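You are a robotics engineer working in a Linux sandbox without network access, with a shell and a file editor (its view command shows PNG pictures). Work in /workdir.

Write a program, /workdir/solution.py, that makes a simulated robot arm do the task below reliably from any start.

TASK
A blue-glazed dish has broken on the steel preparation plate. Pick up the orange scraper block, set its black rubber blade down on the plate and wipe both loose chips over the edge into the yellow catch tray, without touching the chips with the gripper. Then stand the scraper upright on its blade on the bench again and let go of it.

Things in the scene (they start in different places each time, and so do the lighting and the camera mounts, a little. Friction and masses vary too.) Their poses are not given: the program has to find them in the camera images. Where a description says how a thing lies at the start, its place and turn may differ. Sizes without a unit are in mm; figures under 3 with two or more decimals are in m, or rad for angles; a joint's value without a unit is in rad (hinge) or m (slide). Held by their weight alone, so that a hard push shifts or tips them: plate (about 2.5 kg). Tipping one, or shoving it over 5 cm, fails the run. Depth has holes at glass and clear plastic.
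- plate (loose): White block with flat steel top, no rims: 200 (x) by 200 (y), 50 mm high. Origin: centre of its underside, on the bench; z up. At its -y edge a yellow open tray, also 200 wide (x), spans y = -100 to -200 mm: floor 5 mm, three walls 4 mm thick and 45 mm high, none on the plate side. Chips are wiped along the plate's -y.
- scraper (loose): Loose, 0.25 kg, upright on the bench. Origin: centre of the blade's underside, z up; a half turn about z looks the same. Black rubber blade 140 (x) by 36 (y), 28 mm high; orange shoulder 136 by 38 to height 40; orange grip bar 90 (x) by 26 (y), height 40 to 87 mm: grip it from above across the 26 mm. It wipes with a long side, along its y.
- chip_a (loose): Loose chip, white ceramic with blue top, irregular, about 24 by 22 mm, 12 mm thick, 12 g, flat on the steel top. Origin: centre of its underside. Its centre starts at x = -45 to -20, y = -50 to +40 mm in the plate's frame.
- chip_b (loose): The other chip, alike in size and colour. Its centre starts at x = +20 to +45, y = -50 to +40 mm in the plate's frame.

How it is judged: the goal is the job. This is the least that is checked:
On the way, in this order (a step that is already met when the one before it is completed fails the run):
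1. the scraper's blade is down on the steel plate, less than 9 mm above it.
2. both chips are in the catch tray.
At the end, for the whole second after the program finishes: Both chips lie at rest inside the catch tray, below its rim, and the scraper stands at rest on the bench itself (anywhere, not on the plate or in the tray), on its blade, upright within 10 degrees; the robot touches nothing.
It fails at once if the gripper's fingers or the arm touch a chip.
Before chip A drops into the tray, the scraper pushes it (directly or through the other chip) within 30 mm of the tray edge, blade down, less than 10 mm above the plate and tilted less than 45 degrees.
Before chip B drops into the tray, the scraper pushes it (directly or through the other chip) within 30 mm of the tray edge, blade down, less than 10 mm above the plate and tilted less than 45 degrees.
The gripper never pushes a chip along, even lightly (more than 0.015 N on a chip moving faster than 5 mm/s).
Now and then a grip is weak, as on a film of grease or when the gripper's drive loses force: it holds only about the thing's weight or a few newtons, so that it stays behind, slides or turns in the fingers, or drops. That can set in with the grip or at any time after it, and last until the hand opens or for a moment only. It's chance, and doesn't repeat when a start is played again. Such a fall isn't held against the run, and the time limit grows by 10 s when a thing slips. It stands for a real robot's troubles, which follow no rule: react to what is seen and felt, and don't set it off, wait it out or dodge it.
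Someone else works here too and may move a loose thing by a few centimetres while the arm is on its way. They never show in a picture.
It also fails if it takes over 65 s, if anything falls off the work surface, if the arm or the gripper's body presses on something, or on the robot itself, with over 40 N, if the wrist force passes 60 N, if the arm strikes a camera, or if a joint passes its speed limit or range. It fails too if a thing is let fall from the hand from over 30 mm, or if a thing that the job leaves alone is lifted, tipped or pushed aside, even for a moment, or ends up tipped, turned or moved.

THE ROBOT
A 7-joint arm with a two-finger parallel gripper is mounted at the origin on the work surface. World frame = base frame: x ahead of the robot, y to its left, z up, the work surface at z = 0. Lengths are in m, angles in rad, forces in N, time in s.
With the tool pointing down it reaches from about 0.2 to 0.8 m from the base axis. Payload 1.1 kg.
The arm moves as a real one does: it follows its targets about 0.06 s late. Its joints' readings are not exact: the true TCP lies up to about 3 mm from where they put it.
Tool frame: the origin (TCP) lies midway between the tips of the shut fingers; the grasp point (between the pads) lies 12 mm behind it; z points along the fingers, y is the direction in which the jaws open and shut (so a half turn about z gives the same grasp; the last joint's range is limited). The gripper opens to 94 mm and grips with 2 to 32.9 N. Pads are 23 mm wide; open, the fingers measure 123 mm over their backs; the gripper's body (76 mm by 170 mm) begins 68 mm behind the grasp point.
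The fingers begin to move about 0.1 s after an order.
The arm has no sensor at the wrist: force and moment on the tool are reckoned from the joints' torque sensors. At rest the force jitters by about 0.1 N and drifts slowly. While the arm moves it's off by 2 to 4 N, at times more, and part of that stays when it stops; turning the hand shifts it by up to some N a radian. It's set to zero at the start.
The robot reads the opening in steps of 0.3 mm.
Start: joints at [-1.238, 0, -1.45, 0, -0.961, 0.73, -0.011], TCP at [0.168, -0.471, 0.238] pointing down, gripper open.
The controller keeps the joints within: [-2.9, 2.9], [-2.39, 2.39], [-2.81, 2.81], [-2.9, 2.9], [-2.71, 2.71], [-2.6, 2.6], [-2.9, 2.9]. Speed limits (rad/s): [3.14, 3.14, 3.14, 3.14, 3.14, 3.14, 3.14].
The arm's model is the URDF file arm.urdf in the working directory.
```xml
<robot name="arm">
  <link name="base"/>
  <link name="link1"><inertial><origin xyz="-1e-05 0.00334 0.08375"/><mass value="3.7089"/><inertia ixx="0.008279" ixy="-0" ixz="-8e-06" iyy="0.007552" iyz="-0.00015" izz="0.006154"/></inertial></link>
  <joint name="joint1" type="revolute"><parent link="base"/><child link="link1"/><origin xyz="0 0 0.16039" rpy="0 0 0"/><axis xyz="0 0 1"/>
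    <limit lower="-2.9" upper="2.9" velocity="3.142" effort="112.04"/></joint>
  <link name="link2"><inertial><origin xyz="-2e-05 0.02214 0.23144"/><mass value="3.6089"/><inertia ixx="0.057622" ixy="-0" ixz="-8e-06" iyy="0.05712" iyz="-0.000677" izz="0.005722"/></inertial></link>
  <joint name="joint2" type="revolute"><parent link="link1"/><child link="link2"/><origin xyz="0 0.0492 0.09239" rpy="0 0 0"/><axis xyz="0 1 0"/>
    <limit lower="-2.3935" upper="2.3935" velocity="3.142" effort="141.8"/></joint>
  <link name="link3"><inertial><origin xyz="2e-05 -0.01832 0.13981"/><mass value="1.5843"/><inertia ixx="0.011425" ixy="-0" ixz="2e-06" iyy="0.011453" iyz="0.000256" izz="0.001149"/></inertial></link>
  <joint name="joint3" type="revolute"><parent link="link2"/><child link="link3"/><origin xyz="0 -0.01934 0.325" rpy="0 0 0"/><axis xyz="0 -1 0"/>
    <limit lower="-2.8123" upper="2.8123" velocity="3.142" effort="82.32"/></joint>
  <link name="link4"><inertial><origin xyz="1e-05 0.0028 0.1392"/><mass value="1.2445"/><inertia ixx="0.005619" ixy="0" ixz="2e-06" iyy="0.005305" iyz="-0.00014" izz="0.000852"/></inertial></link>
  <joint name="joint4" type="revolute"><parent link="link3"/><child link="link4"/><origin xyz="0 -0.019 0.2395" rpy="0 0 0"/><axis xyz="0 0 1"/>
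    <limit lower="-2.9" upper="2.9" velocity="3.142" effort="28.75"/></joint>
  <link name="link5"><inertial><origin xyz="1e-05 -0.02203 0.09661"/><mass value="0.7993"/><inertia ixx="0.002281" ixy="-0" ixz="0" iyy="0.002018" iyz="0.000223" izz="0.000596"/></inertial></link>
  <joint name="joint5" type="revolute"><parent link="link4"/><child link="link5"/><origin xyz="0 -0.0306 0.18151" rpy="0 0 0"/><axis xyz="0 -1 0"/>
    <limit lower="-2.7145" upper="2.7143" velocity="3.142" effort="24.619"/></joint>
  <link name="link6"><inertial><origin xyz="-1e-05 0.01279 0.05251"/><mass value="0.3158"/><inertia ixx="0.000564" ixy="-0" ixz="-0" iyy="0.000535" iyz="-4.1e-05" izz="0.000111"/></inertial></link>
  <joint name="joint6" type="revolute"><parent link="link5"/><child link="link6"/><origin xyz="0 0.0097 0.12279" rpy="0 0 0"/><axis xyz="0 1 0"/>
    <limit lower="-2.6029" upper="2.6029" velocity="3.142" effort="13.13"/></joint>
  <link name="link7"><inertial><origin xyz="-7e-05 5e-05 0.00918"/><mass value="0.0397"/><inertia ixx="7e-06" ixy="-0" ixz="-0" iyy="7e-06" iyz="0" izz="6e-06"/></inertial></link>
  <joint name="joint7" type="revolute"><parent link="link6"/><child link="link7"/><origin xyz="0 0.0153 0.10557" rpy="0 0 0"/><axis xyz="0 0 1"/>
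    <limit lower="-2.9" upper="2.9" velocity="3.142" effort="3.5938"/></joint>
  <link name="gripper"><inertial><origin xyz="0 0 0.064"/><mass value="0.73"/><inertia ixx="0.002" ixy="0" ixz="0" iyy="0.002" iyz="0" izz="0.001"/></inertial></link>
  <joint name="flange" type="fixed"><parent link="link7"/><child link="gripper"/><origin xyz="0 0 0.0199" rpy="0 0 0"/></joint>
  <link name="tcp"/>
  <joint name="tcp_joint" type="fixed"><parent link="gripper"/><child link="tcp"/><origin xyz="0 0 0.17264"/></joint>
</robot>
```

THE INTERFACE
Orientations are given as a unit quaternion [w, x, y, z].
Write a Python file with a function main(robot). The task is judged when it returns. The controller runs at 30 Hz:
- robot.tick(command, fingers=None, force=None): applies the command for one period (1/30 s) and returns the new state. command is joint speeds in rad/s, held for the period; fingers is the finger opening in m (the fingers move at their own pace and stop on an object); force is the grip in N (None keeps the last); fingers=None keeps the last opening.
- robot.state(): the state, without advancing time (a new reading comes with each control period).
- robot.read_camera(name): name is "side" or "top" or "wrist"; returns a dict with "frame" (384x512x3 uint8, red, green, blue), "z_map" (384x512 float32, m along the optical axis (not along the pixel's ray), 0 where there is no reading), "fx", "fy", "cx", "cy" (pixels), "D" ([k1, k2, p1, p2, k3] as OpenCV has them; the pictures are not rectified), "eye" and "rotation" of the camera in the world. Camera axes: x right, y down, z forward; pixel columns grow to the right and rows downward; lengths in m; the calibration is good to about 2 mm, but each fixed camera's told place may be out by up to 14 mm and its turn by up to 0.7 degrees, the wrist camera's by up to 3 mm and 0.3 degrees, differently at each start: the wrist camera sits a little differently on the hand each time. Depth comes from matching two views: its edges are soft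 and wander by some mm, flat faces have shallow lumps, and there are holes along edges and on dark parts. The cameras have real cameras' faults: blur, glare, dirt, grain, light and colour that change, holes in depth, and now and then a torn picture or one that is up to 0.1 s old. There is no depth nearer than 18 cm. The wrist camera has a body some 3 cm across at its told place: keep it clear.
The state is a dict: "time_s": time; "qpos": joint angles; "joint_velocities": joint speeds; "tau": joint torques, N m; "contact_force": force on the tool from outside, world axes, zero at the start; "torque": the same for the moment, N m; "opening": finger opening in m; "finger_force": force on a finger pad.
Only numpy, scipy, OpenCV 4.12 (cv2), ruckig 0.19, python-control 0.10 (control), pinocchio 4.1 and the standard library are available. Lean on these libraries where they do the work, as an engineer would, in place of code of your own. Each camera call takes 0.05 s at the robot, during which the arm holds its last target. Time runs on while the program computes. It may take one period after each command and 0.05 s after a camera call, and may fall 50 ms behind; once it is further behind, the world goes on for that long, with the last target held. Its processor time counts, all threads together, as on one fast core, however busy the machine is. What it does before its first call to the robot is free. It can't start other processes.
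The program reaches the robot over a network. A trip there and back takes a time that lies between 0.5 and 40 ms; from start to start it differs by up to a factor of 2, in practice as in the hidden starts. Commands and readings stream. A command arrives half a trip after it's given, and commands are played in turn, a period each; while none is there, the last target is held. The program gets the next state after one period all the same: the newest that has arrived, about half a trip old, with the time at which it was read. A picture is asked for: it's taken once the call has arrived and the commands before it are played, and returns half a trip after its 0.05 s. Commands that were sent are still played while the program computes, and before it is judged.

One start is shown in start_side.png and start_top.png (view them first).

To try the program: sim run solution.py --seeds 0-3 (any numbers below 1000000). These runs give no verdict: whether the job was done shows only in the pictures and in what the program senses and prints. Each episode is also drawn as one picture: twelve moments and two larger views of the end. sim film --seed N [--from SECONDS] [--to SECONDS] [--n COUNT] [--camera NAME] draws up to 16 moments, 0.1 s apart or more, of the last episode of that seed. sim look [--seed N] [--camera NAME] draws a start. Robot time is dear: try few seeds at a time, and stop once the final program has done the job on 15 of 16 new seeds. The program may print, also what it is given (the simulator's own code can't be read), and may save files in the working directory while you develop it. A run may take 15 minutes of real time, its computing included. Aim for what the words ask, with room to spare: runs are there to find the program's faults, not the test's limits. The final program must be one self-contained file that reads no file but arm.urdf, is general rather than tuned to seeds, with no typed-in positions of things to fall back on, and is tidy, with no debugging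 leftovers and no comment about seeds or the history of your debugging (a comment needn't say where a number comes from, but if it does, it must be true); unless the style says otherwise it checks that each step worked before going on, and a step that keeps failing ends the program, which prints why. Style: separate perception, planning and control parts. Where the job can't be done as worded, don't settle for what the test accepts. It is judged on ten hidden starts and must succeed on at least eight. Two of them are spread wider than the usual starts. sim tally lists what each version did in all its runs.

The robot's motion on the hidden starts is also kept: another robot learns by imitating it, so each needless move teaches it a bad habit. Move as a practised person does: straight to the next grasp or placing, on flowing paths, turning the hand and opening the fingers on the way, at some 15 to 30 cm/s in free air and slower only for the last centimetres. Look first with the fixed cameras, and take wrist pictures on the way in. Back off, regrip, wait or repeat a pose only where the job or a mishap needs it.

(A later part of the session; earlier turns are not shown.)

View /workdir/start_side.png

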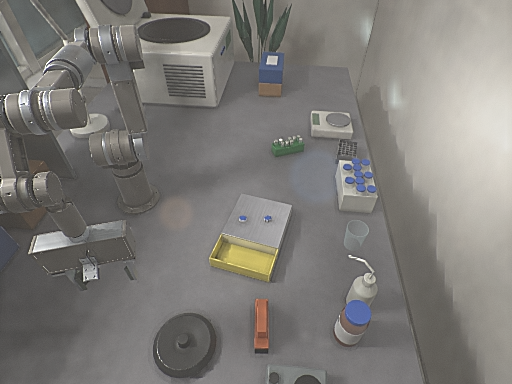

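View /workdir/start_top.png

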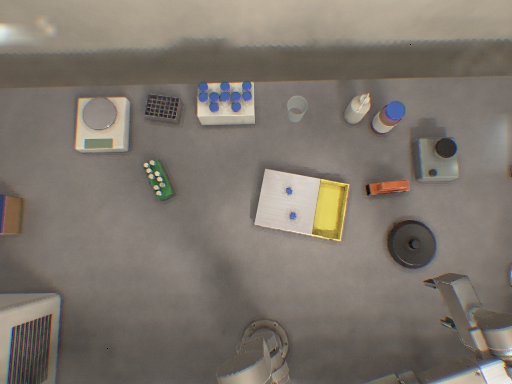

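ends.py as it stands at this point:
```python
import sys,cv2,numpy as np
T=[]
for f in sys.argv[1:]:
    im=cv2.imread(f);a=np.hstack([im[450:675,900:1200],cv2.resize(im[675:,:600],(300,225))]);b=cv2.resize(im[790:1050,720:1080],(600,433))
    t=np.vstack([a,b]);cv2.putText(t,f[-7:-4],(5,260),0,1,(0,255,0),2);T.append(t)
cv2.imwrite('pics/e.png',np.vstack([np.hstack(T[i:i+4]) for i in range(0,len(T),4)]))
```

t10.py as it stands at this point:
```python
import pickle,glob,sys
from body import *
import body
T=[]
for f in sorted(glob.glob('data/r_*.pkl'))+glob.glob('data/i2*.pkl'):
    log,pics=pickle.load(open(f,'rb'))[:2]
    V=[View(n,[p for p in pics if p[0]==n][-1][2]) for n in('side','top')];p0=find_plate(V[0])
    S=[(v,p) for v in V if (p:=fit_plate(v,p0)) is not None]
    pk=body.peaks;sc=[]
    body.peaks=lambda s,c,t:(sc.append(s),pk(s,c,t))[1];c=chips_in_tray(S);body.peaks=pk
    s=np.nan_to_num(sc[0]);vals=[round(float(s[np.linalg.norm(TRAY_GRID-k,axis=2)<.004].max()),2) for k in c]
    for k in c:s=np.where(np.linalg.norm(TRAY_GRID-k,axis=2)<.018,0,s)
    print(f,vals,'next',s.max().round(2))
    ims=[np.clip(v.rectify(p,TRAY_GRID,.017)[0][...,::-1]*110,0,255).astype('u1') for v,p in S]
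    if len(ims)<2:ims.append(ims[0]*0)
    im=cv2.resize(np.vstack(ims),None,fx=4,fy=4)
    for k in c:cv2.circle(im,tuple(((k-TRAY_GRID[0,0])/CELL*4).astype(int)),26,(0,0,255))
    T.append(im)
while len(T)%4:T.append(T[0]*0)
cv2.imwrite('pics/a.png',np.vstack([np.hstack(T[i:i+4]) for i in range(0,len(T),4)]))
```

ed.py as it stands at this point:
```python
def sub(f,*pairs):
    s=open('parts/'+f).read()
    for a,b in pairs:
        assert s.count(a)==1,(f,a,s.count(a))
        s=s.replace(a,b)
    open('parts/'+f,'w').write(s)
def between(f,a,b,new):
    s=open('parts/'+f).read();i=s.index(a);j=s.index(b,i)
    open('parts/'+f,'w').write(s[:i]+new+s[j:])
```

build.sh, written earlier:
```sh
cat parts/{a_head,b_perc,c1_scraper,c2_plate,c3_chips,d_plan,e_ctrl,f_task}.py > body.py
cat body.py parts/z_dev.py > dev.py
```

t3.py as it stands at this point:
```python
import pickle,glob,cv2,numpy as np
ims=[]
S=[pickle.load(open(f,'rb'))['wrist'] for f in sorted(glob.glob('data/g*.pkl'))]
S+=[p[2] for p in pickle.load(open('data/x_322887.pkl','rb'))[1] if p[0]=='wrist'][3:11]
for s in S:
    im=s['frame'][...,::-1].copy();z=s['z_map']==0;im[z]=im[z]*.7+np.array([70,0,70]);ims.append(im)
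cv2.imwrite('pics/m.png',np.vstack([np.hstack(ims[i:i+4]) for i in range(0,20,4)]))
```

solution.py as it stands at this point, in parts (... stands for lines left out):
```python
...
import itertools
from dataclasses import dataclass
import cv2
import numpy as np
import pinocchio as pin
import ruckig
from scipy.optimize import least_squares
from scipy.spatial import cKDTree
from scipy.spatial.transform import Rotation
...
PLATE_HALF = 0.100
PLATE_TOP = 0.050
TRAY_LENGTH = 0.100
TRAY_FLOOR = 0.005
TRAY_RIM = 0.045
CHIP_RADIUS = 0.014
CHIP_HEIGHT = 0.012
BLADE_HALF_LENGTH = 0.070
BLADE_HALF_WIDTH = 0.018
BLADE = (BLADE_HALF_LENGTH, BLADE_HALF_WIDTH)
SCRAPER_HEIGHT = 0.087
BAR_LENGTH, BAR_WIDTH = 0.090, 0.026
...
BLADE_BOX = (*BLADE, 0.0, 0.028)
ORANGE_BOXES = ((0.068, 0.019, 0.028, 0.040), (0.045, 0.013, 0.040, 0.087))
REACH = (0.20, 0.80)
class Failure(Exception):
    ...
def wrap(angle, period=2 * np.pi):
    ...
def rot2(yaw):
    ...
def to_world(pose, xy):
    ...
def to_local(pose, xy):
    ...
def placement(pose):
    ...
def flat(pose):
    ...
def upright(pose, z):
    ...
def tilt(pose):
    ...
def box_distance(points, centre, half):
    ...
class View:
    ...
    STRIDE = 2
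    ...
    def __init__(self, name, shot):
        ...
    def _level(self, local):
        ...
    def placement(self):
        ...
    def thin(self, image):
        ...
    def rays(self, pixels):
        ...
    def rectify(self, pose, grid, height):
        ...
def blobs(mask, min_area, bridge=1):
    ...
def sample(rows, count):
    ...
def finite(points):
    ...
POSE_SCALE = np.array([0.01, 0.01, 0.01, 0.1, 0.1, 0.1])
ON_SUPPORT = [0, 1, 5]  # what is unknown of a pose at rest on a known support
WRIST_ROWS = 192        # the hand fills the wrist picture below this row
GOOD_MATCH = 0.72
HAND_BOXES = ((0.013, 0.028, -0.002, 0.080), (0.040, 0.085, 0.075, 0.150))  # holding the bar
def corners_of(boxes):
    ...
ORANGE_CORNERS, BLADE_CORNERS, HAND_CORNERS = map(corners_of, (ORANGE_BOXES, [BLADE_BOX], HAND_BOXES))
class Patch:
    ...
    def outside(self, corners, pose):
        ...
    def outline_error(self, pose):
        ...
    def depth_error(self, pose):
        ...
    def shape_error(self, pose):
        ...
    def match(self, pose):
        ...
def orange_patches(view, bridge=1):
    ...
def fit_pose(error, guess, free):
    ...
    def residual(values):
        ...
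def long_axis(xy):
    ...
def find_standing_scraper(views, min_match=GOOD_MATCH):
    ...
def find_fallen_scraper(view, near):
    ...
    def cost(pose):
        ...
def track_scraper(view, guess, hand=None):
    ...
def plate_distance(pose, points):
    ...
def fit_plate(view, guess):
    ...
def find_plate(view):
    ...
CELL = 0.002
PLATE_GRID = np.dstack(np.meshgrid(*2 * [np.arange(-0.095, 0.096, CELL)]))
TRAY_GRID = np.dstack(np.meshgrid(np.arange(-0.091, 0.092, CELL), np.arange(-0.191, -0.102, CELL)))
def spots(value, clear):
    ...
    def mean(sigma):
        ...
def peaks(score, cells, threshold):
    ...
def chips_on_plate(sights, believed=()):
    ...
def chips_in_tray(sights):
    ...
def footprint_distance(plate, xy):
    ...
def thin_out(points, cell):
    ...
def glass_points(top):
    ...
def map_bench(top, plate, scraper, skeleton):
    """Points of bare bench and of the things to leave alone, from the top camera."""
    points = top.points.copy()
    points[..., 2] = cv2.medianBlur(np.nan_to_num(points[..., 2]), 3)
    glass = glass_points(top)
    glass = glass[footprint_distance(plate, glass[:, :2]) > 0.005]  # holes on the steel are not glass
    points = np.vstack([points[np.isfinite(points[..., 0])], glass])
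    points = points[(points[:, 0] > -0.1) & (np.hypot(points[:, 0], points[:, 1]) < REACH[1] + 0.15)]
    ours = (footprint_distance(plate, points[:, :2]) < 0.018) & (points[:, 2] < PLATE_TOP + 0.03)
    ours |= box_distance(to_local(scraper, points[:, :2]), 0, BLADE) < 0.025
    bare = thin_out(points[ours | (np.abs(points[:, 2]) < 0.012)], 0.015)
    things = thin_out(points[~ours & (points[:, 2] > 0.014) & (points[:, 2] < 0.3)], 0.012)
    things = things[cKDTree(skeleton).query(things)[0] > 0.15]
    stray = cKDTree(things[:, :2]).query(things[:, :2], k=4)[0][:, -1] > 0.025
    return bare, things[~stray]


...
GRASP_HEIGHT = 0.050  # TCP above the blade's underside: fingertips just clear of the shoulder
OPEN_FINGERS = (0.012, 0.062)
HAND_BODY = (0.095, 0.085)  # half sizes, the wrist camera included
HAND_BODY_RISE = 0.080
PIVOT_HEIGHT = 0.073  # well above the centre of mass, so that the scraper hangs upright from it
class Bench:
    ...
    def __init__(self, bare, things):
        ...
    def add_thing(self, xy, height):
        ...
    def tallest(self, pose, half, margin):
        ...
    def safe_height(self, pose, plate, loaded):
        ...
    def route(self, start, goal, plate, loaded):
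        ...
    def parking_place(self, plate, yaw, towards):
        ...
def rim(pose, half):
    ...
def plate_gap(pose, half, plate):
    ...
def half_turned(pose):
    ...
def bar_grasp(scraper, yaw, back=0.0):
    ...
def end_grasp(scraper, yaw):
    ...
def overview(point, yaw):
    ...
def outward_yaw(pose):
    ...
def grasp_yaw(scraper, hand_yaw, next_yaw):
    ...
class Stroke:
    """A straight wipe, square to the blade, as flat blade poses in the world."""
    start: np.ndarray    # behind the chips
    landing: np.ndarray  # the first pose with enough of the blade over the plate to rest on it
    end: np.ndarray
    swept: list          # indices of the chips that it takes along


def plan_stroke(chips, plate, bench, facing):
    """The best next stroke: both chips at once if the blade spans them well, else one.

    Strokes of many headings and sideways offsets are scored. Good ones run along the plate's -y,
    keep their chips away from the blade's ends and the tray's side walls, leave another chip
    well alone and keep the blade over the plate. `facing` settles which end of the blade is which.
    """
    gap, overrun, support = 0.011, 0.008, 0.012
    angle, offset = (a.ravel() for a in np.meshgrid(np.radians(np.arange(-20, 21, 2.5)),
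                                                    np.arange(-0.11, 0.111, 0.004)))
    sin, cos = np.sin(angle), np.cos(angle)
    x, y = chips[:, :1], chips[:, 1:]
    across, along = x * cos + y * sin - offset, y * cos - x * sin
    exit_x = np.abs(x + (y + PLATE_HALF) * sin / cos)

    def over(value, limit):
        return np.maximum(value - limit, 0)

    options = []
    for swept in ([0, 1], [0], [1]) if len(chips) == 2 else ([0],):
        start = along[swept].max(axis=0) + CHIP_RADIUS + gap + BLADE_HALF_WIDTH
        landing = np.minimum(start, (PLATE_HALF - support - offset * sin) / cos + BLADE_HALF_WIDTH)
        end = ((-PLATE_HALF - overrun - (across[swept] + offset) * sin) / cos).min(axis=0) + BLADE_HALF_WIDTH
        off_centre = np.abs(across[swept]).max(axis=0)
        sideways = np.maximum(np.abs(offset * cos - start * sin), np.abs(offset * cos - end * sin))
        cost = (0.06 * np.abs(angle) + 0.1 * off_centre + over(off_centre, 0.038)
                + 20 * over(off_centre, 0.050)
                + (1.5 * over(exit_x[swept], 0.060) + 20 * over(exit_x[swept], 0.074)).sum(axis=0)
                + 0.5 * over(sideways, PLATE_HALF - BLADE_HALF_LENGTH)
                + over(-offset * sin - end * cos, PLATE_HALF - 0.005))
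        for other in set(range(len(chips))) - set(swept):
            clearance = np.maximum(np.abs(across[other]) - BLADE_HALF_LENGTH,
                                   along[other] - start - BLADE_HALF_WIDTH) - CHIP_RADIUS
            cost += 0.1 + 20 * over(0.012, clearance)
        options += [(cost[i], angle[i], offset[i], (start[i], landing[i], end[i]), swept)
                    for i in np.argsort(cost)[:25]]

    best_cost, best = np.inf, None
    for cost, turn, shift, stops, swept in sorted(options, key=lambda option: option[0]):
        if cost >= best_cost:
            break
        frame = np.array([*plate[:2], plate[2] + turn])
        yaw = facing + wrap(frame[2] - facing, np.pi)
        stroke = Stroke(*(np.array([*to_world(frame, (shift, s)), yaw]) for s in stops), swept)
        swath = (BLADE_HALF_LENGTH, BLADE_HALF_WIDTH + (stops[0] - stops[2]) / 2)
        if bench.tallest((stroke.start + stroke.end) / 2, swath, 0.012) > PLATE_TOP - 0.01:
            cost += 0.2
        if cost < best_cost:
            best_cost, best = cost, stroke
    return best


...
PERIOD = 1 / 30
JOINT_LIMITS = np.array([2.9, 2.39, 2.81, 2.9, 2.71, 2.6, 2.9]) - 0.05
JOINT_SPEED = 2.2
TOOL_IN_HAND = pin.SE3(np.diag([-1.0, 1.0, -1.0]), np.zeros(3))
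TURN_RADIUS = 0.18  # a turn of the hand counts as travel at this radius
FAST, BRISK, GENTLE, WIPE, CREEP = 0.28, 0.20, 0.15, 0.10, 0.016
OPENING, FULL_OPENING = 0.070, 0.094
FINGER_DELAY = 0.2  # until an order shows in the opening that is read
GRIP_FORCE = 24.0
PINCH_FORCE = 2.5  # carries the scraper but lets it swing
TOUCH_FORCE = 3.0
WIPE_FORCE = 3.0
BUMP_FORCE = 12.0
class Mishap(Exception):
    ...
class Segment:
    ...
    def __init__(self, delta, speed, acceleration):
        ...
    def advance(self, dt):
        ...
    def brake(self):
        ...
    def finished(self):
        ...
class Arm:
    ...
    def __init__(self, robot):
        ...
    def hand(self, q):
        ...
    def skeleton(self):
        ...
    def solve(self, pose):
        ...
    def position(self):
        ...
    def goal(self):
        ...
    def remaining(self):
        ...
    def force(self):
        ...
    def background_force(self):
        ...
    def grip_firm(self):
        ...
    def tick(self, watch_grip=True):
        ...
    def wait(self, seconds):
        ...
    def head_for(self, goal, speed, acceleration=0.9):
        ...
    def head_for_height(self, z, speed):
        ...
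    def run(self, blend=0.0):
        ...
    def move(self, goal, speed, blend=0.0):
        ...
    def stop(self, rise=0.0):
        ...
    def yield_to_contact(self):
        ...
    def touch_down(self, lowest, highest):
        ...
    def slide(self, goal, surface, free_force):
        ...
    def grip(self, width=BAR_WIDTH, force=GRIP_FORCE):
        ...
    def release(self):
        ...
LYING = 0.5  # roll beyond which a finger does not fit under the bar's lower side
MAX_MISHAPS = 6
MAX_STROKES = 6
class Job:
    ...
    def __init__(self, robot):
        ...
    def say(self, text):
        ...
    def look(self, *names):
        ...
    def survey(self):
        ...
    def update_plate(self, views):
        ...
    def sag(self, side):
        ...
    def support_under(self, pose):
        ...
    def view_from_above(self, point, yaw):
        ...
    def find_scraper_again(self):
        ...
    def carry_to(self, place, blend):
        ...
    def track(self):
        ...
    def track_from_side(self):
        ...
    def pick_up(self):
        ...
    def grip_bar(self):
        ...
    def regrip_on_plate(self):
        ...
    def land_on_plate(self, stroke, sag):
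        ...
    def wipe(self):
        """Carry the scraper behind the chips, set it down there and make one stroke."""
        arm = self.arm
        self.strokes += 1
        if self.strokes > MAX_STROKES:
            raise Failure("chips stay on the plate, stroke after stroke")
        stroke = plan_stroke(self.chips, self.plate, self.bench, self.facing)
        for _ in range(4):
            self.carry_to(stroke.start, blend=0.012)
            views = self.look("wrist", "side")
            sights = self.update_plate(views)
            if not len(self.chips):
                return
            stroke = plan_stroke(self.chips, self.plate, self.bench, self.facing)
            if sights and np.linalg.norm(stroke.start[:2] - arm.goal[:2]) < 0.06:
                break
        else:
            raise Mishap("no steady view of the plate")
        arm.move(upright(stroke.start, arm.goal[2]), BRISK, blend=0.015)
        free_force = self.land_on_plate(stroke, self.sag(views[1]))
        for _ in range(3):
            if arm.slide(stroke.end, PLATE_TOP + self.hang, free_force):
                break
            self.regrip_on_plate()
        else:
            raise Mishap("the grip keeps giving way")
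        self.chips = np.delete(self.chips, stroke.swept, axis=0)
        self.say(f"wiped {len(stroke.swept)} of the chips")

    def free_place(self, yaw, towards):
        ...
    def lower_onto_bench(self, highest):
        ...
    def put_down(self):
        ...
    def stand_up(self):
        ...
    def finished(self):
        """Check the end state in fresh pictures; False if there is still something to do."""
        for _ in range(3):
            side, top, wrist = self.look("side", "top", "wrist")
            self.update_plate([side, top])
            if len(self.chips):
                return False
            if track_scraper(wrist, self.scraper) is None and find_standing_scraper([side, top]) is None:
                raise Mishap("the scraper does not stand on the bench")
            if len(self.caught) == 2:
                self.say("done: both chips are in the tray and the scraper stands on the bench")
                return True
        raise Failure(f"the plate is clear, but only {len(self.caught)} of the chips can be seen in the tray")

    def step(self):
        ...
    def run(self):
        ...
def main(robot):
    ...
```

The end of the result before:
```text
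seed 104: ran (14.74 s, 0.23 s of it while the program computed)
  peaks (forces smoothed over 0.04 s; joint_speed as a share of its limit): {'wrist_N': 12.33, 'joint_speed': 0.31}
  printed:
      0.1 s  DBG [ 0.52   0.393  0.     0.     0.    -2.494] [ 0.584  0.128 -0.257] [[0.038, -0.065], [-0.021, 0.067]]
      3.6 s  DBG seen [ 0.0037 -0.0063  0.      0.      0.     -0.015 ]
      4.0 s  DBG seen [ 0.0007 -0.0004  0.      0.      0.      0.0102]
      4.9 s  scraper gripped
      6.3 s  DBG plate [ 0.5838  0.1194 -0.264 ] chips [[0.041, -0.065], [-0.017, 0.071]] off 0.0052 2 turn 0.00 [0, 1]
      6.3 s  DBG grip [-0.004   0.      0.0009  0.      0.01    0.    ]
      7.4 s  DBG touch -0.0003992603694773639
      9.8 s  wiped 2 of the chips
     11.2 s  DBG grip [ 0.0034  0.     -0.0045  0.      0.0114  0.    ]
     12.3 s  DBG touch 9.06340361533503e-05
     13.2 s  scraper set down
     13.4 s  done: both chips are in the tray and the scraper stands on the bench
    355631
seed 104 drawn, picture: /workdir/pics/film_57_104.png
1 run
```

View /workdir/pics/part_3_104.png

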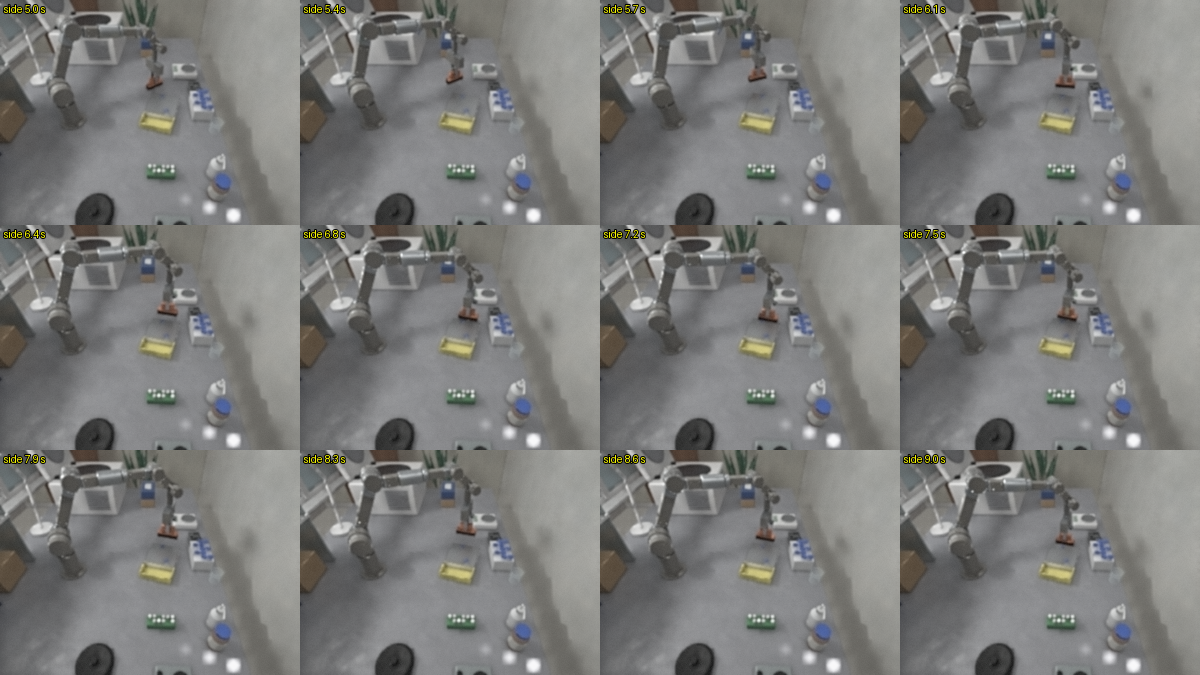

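```bash
cd /workdir; python3 - <<'E'
import pickle,glob,numpy as np
A=[];M=[]
for f in sorted(glob.glob('data/r_*.pkl')):
    log=pickle.load(open(f,'rb'))[0];g=lambda k:np.array([l[k] for l in log])
    F=g('contact_force')[:,2];z=g('tcp')[:,2];P=g('pose')[:,2];ff=g('finger_force');t=g('time_s')
    d=np.array([F[i-1:i+1].mean()-np.median(F[i-15:i-3]) if i>16 else 0 for i in range(len(F))])
    v=np.r_[0,np.diff(P)]
    for lo in(.099,.049):
        z0=z[(ff>10)&(abs(z-lo)<.004)];z0=np.percentile(z0,30)
        m=(ff>10)&(v<-1e-4)&(z>z0+.0012)&(z<z0+.012)&(np.abs(np.r_[0,np.diff(g('pose')[:,1])])<.002)
        if m.any():A+=list(d[m]);M.append(round(d[m].max(),1))
A=np.array(A);print(len(A),A.mean().round(2),A.std().round(2),np.sort(A)[-8:].round(2),M)
E
```

```text
371 -0.26 0.82 [1.21 1.25 1.32 1.35 1.58 1.59 1.73 1.88] [np.float64(1.1), np.float64(0.7), np.float64(0.4), np.float64(1.0), np.float64(0.5), np.float64(0.8), np.float64(1.1), np.float64(0.7), np.float64(1.6), np.float64(1.2), np.float64(0.8), np.float64(1.2), np.float64(0.3), np.float64(0.3), np.float64(0.7), np.float64(1.3), np.float64(0.6), np.float64(1.6), np.float64(0.2), np.float64(1.2), np.float64(0.7), np.float64(0.8), np.float64(1.9), np.float64(0.5), np.float64(-0.2), np.float64(0.2), np.float64(0.1), np.float64(0.0), np.float64(1.0), np.float64(0.2), np.float64(0.4), np.float64(0.6)]
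```

```bash
cd /workdir; sim run solution.py --seeds 108-115 | grep -v drawn; python3 ends.py $(for s in $(seq 108 115); do ls -t pics/film_*_$s.png | head -1; done); sim tally solution.py | tail -25
```

View /workdir/pics/e.png

```text
seed 108: ran (14.82 s, 0.25 s of it while the program computed)
  peaks (forces smoothed over 0.04 s; joint_speed as a share of its limit): {'wrist_N': 11.35, 'joint_speed': 0.26}; upsets: ['scraper was moved 27 mm at 1.6 s']
  printed:
      3.4 s  scraper gripped
      9.2 s  wiped 2 of the chips
     13.3 s  scraper set down
     13.5 s  done: both chips are in the tray and the scraper stands on the bench
seed 109: ran (15.35 s, 0.24 s of it while the program computed)
  peaks (forces smoothed over 0.04 s; joint_speed as a share of its limit): {'wrist_N': 6.09, 'joint_speed': 0.48}
  printed:
      4.6 s  scraper gripped
      9.7 s  wiped 2 of the chips
     13.8 s  scraper set down
     14.0 s  done: both chips are in the tray and the scraper stands on the bench
seed 110: ran (19.22 s, 0.47 s of it while the program computed)
  peaks (forces smoothed over 0.04 s; joint_speed as a share of its limit): {'wrist_N': 9.22, 'joint_speed': 0.32}
  printed:
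      4.8 s  scraper gripped
     10.9 s  wiped 1 of the chips
     14.2 s  wiped 1 of the chips
     17.7 s  scraper set down
     17.9 s  done: both chips are in the tray and the scraper stands on the bench
seed 111: ran (14.26 s, 0.25 s of it while the program computed)
  peaks (forces smoothed over 0.04 s; joint_speed as a share of its limit): {'wrist_N': 11.05, 'joint_speed': 0.62}
  printed:
      4.5 s  scraper gripped
      9.4 s  wiped 2 of the chips
     12.7 s  scraper set down
     12.9 s  done: both chips are in the tray and the scraper stands on the bench
seed 112: ran (20.04 s, 0.3 s of it while the program computed)
  peaks (forces smoothed over 0.04 s; joint_speed as a share of its limit): {'wrist_N': 10.99, 'joint_speed': 0.35}
  printed:
      5.0 s  scraper gripped
      9.8 s  wiped 1 of the chips
     14.6 s  wiped 1 of the chips
     18.5 s  scraper set down
     18.7 s  done: both chips are in the tray and the scraper stands on the bench
seed 113: ran (12.41 s, 0.23 s of it while the program computed)
  peaks (forces smoothed over 0.04 s; joint_speed as a share of its limit): {'wrist_N': 11.02, 'joint_speed': 0.26}
  printed:
      2.5 s  scraper gripped
      7.6 s  wiped 2 of the chips
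     10.9 s  scraper set down
     11.1 s  done: both chips are in the tray and the scraper stands on the bench
seed 114: ran (14.35 s, 0.24 s of it while the program computed)
  peaks (forces smoothed over 0.04 s; joint_speed as a share of its limit): {'wrist_N': 8.45, 'joint_speed': 0.66}
  printed:
      4.8 s  scraper gripped
      9.5 s  wiped 2 of the chips
     12.8 s  scraper set down
     13.0 s  done: both chips are in the tray and the scraper stands on the bench
seed 115: ran (18.15 s, 0.47 s of it while the program computed)
  peaks (forces smoothed over 0.04 s; joint_speed as a share of its limit): {'wrist_N': 6.7, 'joint_speed': 0.27}
  printed:
      3.0 s  scraper gripped
      8.6 s  wiped 1 of the chips
     12.9 s  wiped 1 of the chips
     16.2 s  scraper set down
    Stopped: the plate is clear, but only 0 of the chips can be seen in the tray
8 run
versions 1-12: 31 runs
version 13, iT.py: 2 runs, on seeds 7,22; peak wrist force 7 N, highest fall 16 mm, largest shift of a thing to be left alone 0 mm
version 14, iT.py: 1 runs, on seeds 22; peak wrist force 4 N, highest fall 2 mm, largest shift of a thing to be left alone 0 mm
version 15, dev.py: 6 runs, on seeds 30-35; peak wrist force 13 N, highest fall 20 mm, largest shift of a thing to be left alone 0 mm
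version 16, iT.py: 2 runs, on seeds 22,24; peak wrist force 12 N, highest fall 15 mm, largest shift of a thing to be left alone 0 mm
version 17, iF.py: 1 runs, on seeds 31; peak wrist force 11 N, highest fall 72 mm, largest shift of a thing to be left alone 0 mm
version 18, i2.py: 1 runs, on seeds 0; peak wrist force 11 N, highest fall 14 mm, largest shift of a thing to be left alone 0 mm
version 19, iF.py: 1 runs, on seeds 31; peak wrist force 11 N, highest fall 74 mm, largest shift of a thing to be left alone 0 mm
version 20, iG.py: 1 runs, on seeds 25; peak wrist force 10 N, highest fall 29 mm, largest shift of a thing to be left alone 0 mm
version 21, iH.py: 1 runs, on seeds 25; peak wrist force 13 N, highest fall 15 mm, largest shift of a thing to be left alone 0 mm
version 22, iF.py: 1 runs, on seeds 31; peak wrist force 12 N, highest fall 72 mm, largest shift of a thing to be left alone 0 mm
version 23, solution.py as it stands: 16 runs, on seeds 100-115; peak wrist force 14 N, highest fall 19 mm, largest shift of a thing to be left alone 0 mm
version 24, dev.py: 1 runs, on seeds 104; peak wrist force 12 N, highest fall 15 mm, largest shift of a thing to be left alone 0 mm
```

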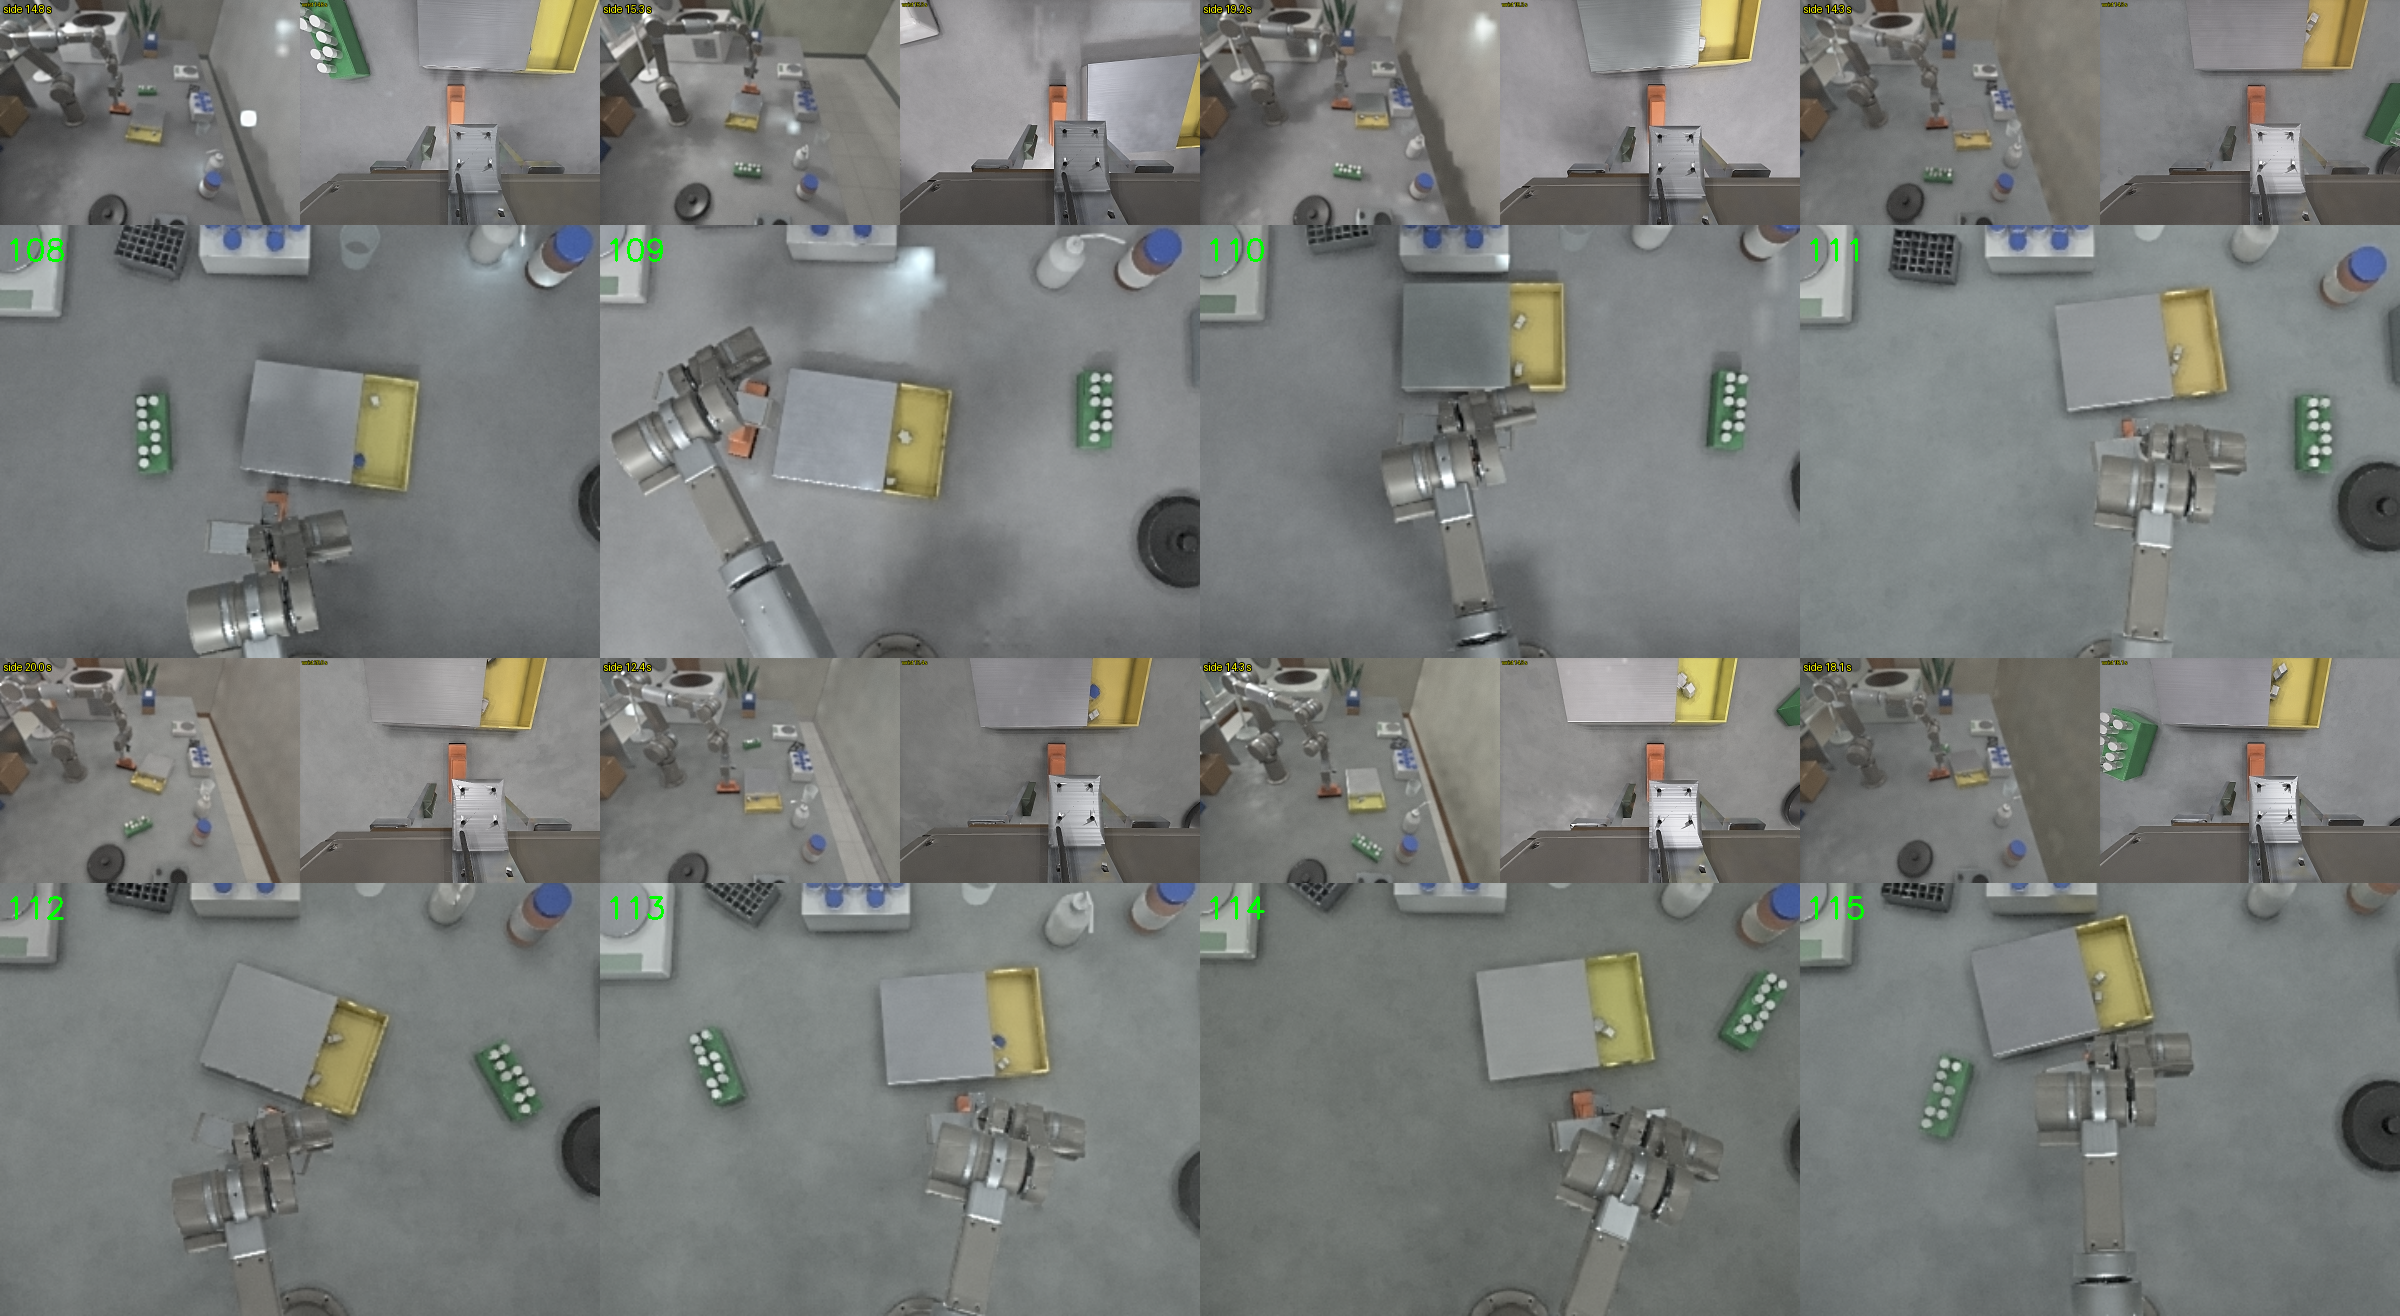

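```bash
cd /workdir; sim run dev.py --seeds 115 | tee /tmp/o; k=$(grep -E '^\s+[0-9]{6}$' /tmp/o | tr -d ' '); sed -i "s#for f in sorted.*#for f in sys.argv[1:]:#" t10.py; python3 t10.py data/r_$k.pkl; sim tally explore.py; sim tally iD.py | tail -8
```

View /workdir/pics/a.png

```text
seed 115: ran (17.82 s, 0.42 s of it while the program computed)
  peaks (forces smoothed over 0.04 s; joint_speed as a share of its limit): {'wrist_N': 10.67, 'joint_speed': 0.27}
  printed:
      0.1 s  DBG [ 0.51  -0.303  0.     0.     0.     1.676] [0.62  0.126 0.23 ] [[0.02, -0.024], [-0.066, 0.036]]
      1.7 s  DBG seen [ 0.0004  0.0008  0.      0.      0.     -0.0475]
      2.0 s  DBG seen [ 0.0001 -0.0005  0.      0.      0.      0.0151]
      3.0 s  scraper gripped
      5.5 s  DBG plate [0.617  0.1373 0.2083] chips [[0.019, -0.025], [-0.065, 0.037]] off 0.0793 2 turn -0.00 [0]
      6.2 s  DBG plate [0.6157 0.1361 0.2245] chips [[0.022, -0.025], [-0.063, 0.036]] off 0.0019 2 turn 0.00 [0]
      6.2 s  DBG grip [ 0.0062  0.      0.0025  0.     -0.0267  0.    ]
      7.2 s  DBG touch 4.0905678763900055e-05
      8.6 s  wiped 1 of the chips
      9.9 s  DBG plate [0.6178 0.1374 0.2044] chips [[-0.065, 0.036]] off 0.0044 2 turn 0.04 [0]
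     10.0 s  DBG grip [0.0061 0.     0.0009 0.     0.0055 0.    ]
     10.9 s  DBG touch -9.982102802824633e-05
     13.0 s  wiped 1 of the chips
     14.2 s  DBG grip [ 0.0121  0.      0.0027  0.     -0.0365  0.    ]
     15.4 s  DBG touch 1.0667248251952643e-05
     16.3 s  scraper set down
     16.4 s  done: both chips are in the tray and the scraper stands on the bench
    318905
seed 115 drawn, picture: /workdir/pics/film_66_115.png
1 run
data/r_318905.pkl [0.23, 0.21] next 0.06
versions 1-12: 31 runs
version 13, iT.py: 2 runs, on seeds 7,22; peak wrist force 7 N, highest fall 16 mm, largest shift of a thing to be left alone 0 mm
version 14, iT.py: 1 runs, on seeds 22; peak wrist force 4 N, highest fall 2 mm, largest shift of a thing to be left alone 0 mm
version 15, dev.py: 6 runs, on seeds 30-35; peak wrist force 13 N, highest fall 20 mm, largest shift of a thing to be left alone 0 mm
version 16, iT.py: 2 runs, on seeds 22,24; peak wrist force 12 N, highest fall 15 mm, largest shift of a thing to be left alone 0 mm
version 17, iF.py: 1 runs, on seeds 31; peak wrist force 11 N, highest fall 72 mm, largest shift of a thing to be left alone 0 mm
version 18, i2.py: 1 runs, on seeds 0; peak wrist force 11 N, highest fall 14 mm, largest shift of a thing to be left alone 0 mm
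version 19, iF.py: 1 runs, on seeds 31; peak wrist force 11 N, highest fall 74 mm, largest shift of a thing to be left alone 0 mm
version 20, iG.py: 1 runs, on seeds 25; peak wrist force 10 N, highest fall 29 mm, largest shift of a thing to be left alone 0 mm
version 21, iH.py: 1 runs, on seeds 25; peak wrist force 13 N, highest fall 15 mm, largest shift of a thing to be left alone 0 mm
version 22, iF.py: 1 runs, on seeds 31; peak wrist force 12 N, highest fall 72 mm, largest shift of a thing to be left alone 0 mm
version 23, solution.py: 16 runs, on seeds 100-115; peak wrist force 14 N, highest fall 19 mm, largest shift of a thing to be left alone 0 mm
version 24, dev.py: 2 runs, on seeds 104,115; peak wrist force 12 N, highest fall 19 mm, largest shift of a thing to be left alone 0 mm
version 17, iF.py: 1 runs, on seeds 31; peak wrist force 11 N, highest fall 72 mm, largest shift of a thing to be left alone 0 mm
version 18, i2.py: 1 runs, on seeds 0; peak wrist force 11 N, highest fall 14 mm, largest shift of a thing to be left alone 0 mm
version 19, iF.py: 1 runs, on seeds 31; peak wrist force 11 N, highest fall 74 mm, largest shift of a thing to be left alone 0 mm
version 20, iG.py: 1 runs, on seeds 25; peak wrist force 10 N, highest fall 29 mm, largest shift of a thing to be left alone 0 mm
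version 21, iH.py: 1 runs, on seeds 25; peak wrist force 13 N, highest fall 15 mm, largest shift of a thing to be left alone 0 mm
version 22, iF.py: 1 runs, on seeds 31; peak wrist force 12 N, highest fall 72 mm, largest shift of a thing to be left alone 0 mm
version 23, solution.py: 16 runs, on seeds 100-115; peak wrist force 14 N, highest fall 19 mm, largest shift of a thing to be left alone 0 mm
version 24, dev.py: 2 runs, on seeds 104,115; peak wrist force 12 N, highest fall 19 mm, largest shift of a thing to be left alone 0 mm
```

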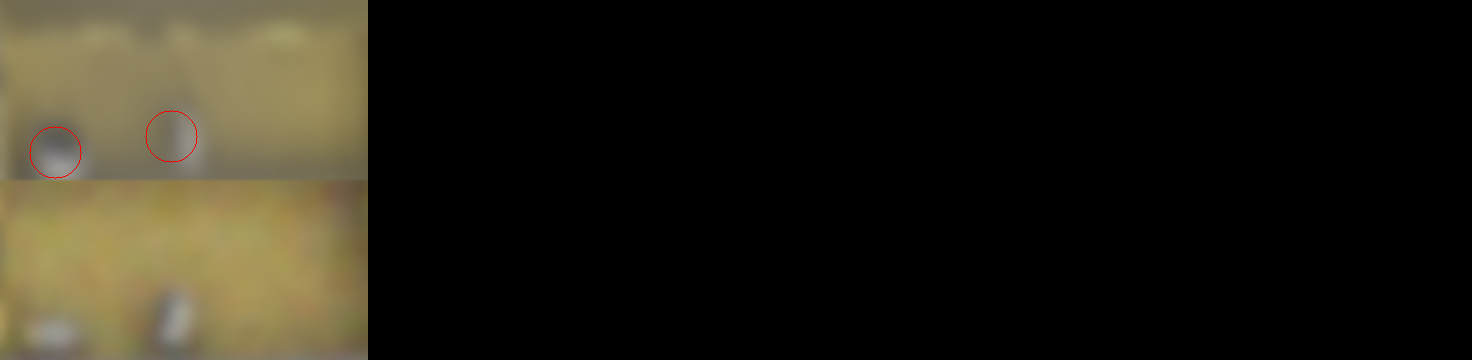

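```bash
cd /workdir; cat > t11.py <<'E'
import pickle,glob
from body import *
class Rb:
    def __init__(s,d):s.d=d
    def state(s):return s.d['state']
    def read_camera(s,n):return s.d[n]
    def tick(s,*a):return s.d['state']
log,pics=pickle.load(open('data/r_318905.pkl','rb'))
j=Job(Rb(dict(state=pics[0][3],top=pics[0][2],side=pics[1][2])));j.survey()
T=j.bench.things;m=footprint_distance(j.plate,T[:,:2])<.05;print(np.c_[to_local(j.plate,T[m,:2]),T[m,2]].round(3))
for pl,ch in((j.plate,j.chips),(np.array([.617,.1373,.2083]),np.array([[0.019,-0.025],[-0.065,0.037]]))):
  for b in(j.bench,Bench(np.zeros((1,3)),np.array([[5,5,.1]]))):
    s=plan_stroke(ch,pl,b,.2);print(s.swept,to_local(pl,s.start[:2]).round(3),s.start[2]-pl[2])
E
python3 t11.py
```

```text
[[ 0.123 -0.122  0.027]
 [ 0.129 -0.124  0.084]
 [ 0.135 -0.126  0.086]
 [ 0.149 -0.13   0.085]
 [ 0.123 -0.116  0.084]
 [ 0.135 -0.119  0.091]
 [ 0.141 -0.121  0.09 ]
 [ 0.125 -0.109  0.085]
 [ 0.135 -0.112  0.092]
 [ 0.144 -0.114  0.091]
 [ 0.13  -0.089  0.084]
 [ 0.14  -0.099  0.091]
 [ 0.132 -0.082  0.084]
 [ 0.142 -0.078  0.091]
 [ 0.135 -0.072  0.025]
 [ 0.14  -0.07   0.085]
 [ 0.136 -0.055  0.088]
 [ 0.15  -0.058  0.092]
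 [ 0.138 -0.048  0.088]
 [ 0.147 -0.05   0.09 ]
 [ 0.144 -0.035  0.087]
 [ 0.149 -0.036  0.089]
 [ 0.147 -0.021  0.087]
 [ 0.148 -0.014  0.087]
 [-0.08   0.118  0.046]
 [-0.069  0.125  0.035]
 [-0.059  0.12   0.045]
 [-0.057  0.132  0.018]
 [-0.045  0.128  0.027]
 [ 0.039  0.119  0.045]
 [ 0.047  0.118  0.048]
 [ 0.031  0.126  0.025]
 [ 0.035  0.123  0.036]
 [ 0.077  0.118  0.045]]
[0, 1] [-0.026  0.081] 0.04363323129985827
[0, 1] [-0.026  0.081] 0.04363323129985827
[0] [0.034 0.018] -2.7755575615628914e-17
[0, 1] [-0.026  0.082] 0.04363323129985816
```

```bash
cd /workdir; python3 - <<'E'
from ed import *
sub('c3_chips.py',('''    ours = (footprint_distance(plate, points[:, :2]) < 0.018) & (points[:, 2] < PLATE_TOP + 0.03)
''','''    from_plate = footprint_distance(plate, points[:, :2])
    ours = (from_plate < 0.018) & (points[:, 2] < PLATE_TOP + 0.03)
    ours |= (from_plate < 0.04) & (points[:, 2] < PLATE_TOP + 0.008)  # its soft edge in the depth
'''))
sub('d_plan.py',("def plan_stroke(chips, plate, bench, facing):","def plan_stroke(chips, plate, bench, hand, facing):"),
('''    well alone and keep the blade over the plate. `facing` settles which end of the blade is which.''','''    well alone and keep the blade over the plate. Of two strokes, the one on the hand's side comes
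    first. `facing` settles which end of the blade is which.'''),
('''            cost += 0.1 + 20 * over(0.012, clearance)
''','''            hand_nearer_other = np.argmin(np.abs(x - to_local(plate, hand[:2])[0])) == other
            cost += 0.1 + 0.03 * hand_nearer_other + 20 * over(0.012, clearance)
'''))
s=open('parts/f_task.py').read().replace("self.bench, self.facing)","self.bench, arm.goal, self.facing)").replace('''f"the plate is clear, but only {len(self.caught)} of the chips can be seen in the tray"''','''f"the plate is clear, but the cameras show {len(self.caught)} of 2 chips in the tray"''');open('parts/f_task.py','w').write(s)
E
bash build.sh; cat > t12.py <<'E'
import pickle,glob
from body import *
exec(open('t11.py').read().split('log,pics')[0])
free=Bench(np.zeros((1,3)),np.array([[5,5,.1]]));n=bad=0
for f in sorted(glob.glob('data/g*.pkl')+glob.glob('data/r_*.pkl')):
    d=pickle.load(open(f,'rb'))
    if not isinstance(d,dict):p=d[1];d=dict(state=p[0][3],top=p[0][2],side=p[1][2])
    j=Job(Rb(d));j.survey()
    for sh in itertools.product((-.012,0,.012),repeat=2):
        pl=j.plate+(*sh,0);a,b=(plan_stroke(j.chips,pl,B,j.scraper,j.facing) for B in(j.bench,free));n+=1
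        if not np.allclose(a.start,b.start):bad+=1;print(f,sh,a.swept,b.swept)
print(n,bad)
rng=np.random.default_rng(0);pl=np.array([.5,0,0]);two=flip=0
for i in range(1500):
    c=rng.uniform(-.08,.08,(2,2));a=plan_stroke(c,pl,free,np.array([rng.uniform(.4,.6),.3]),0.)
    b=plan_stroke(c+rng.normal(0,.002,(2,2)),pl,free,a.start,0.);two+=len(a.swept)==1;flip+=np.linalg.norm((a.start-b.start)[:2])>.06
print(two,flip)
E
python3 t12.py; python3 -m pyflakes solution.py
```

```text
261 0
129 5
```

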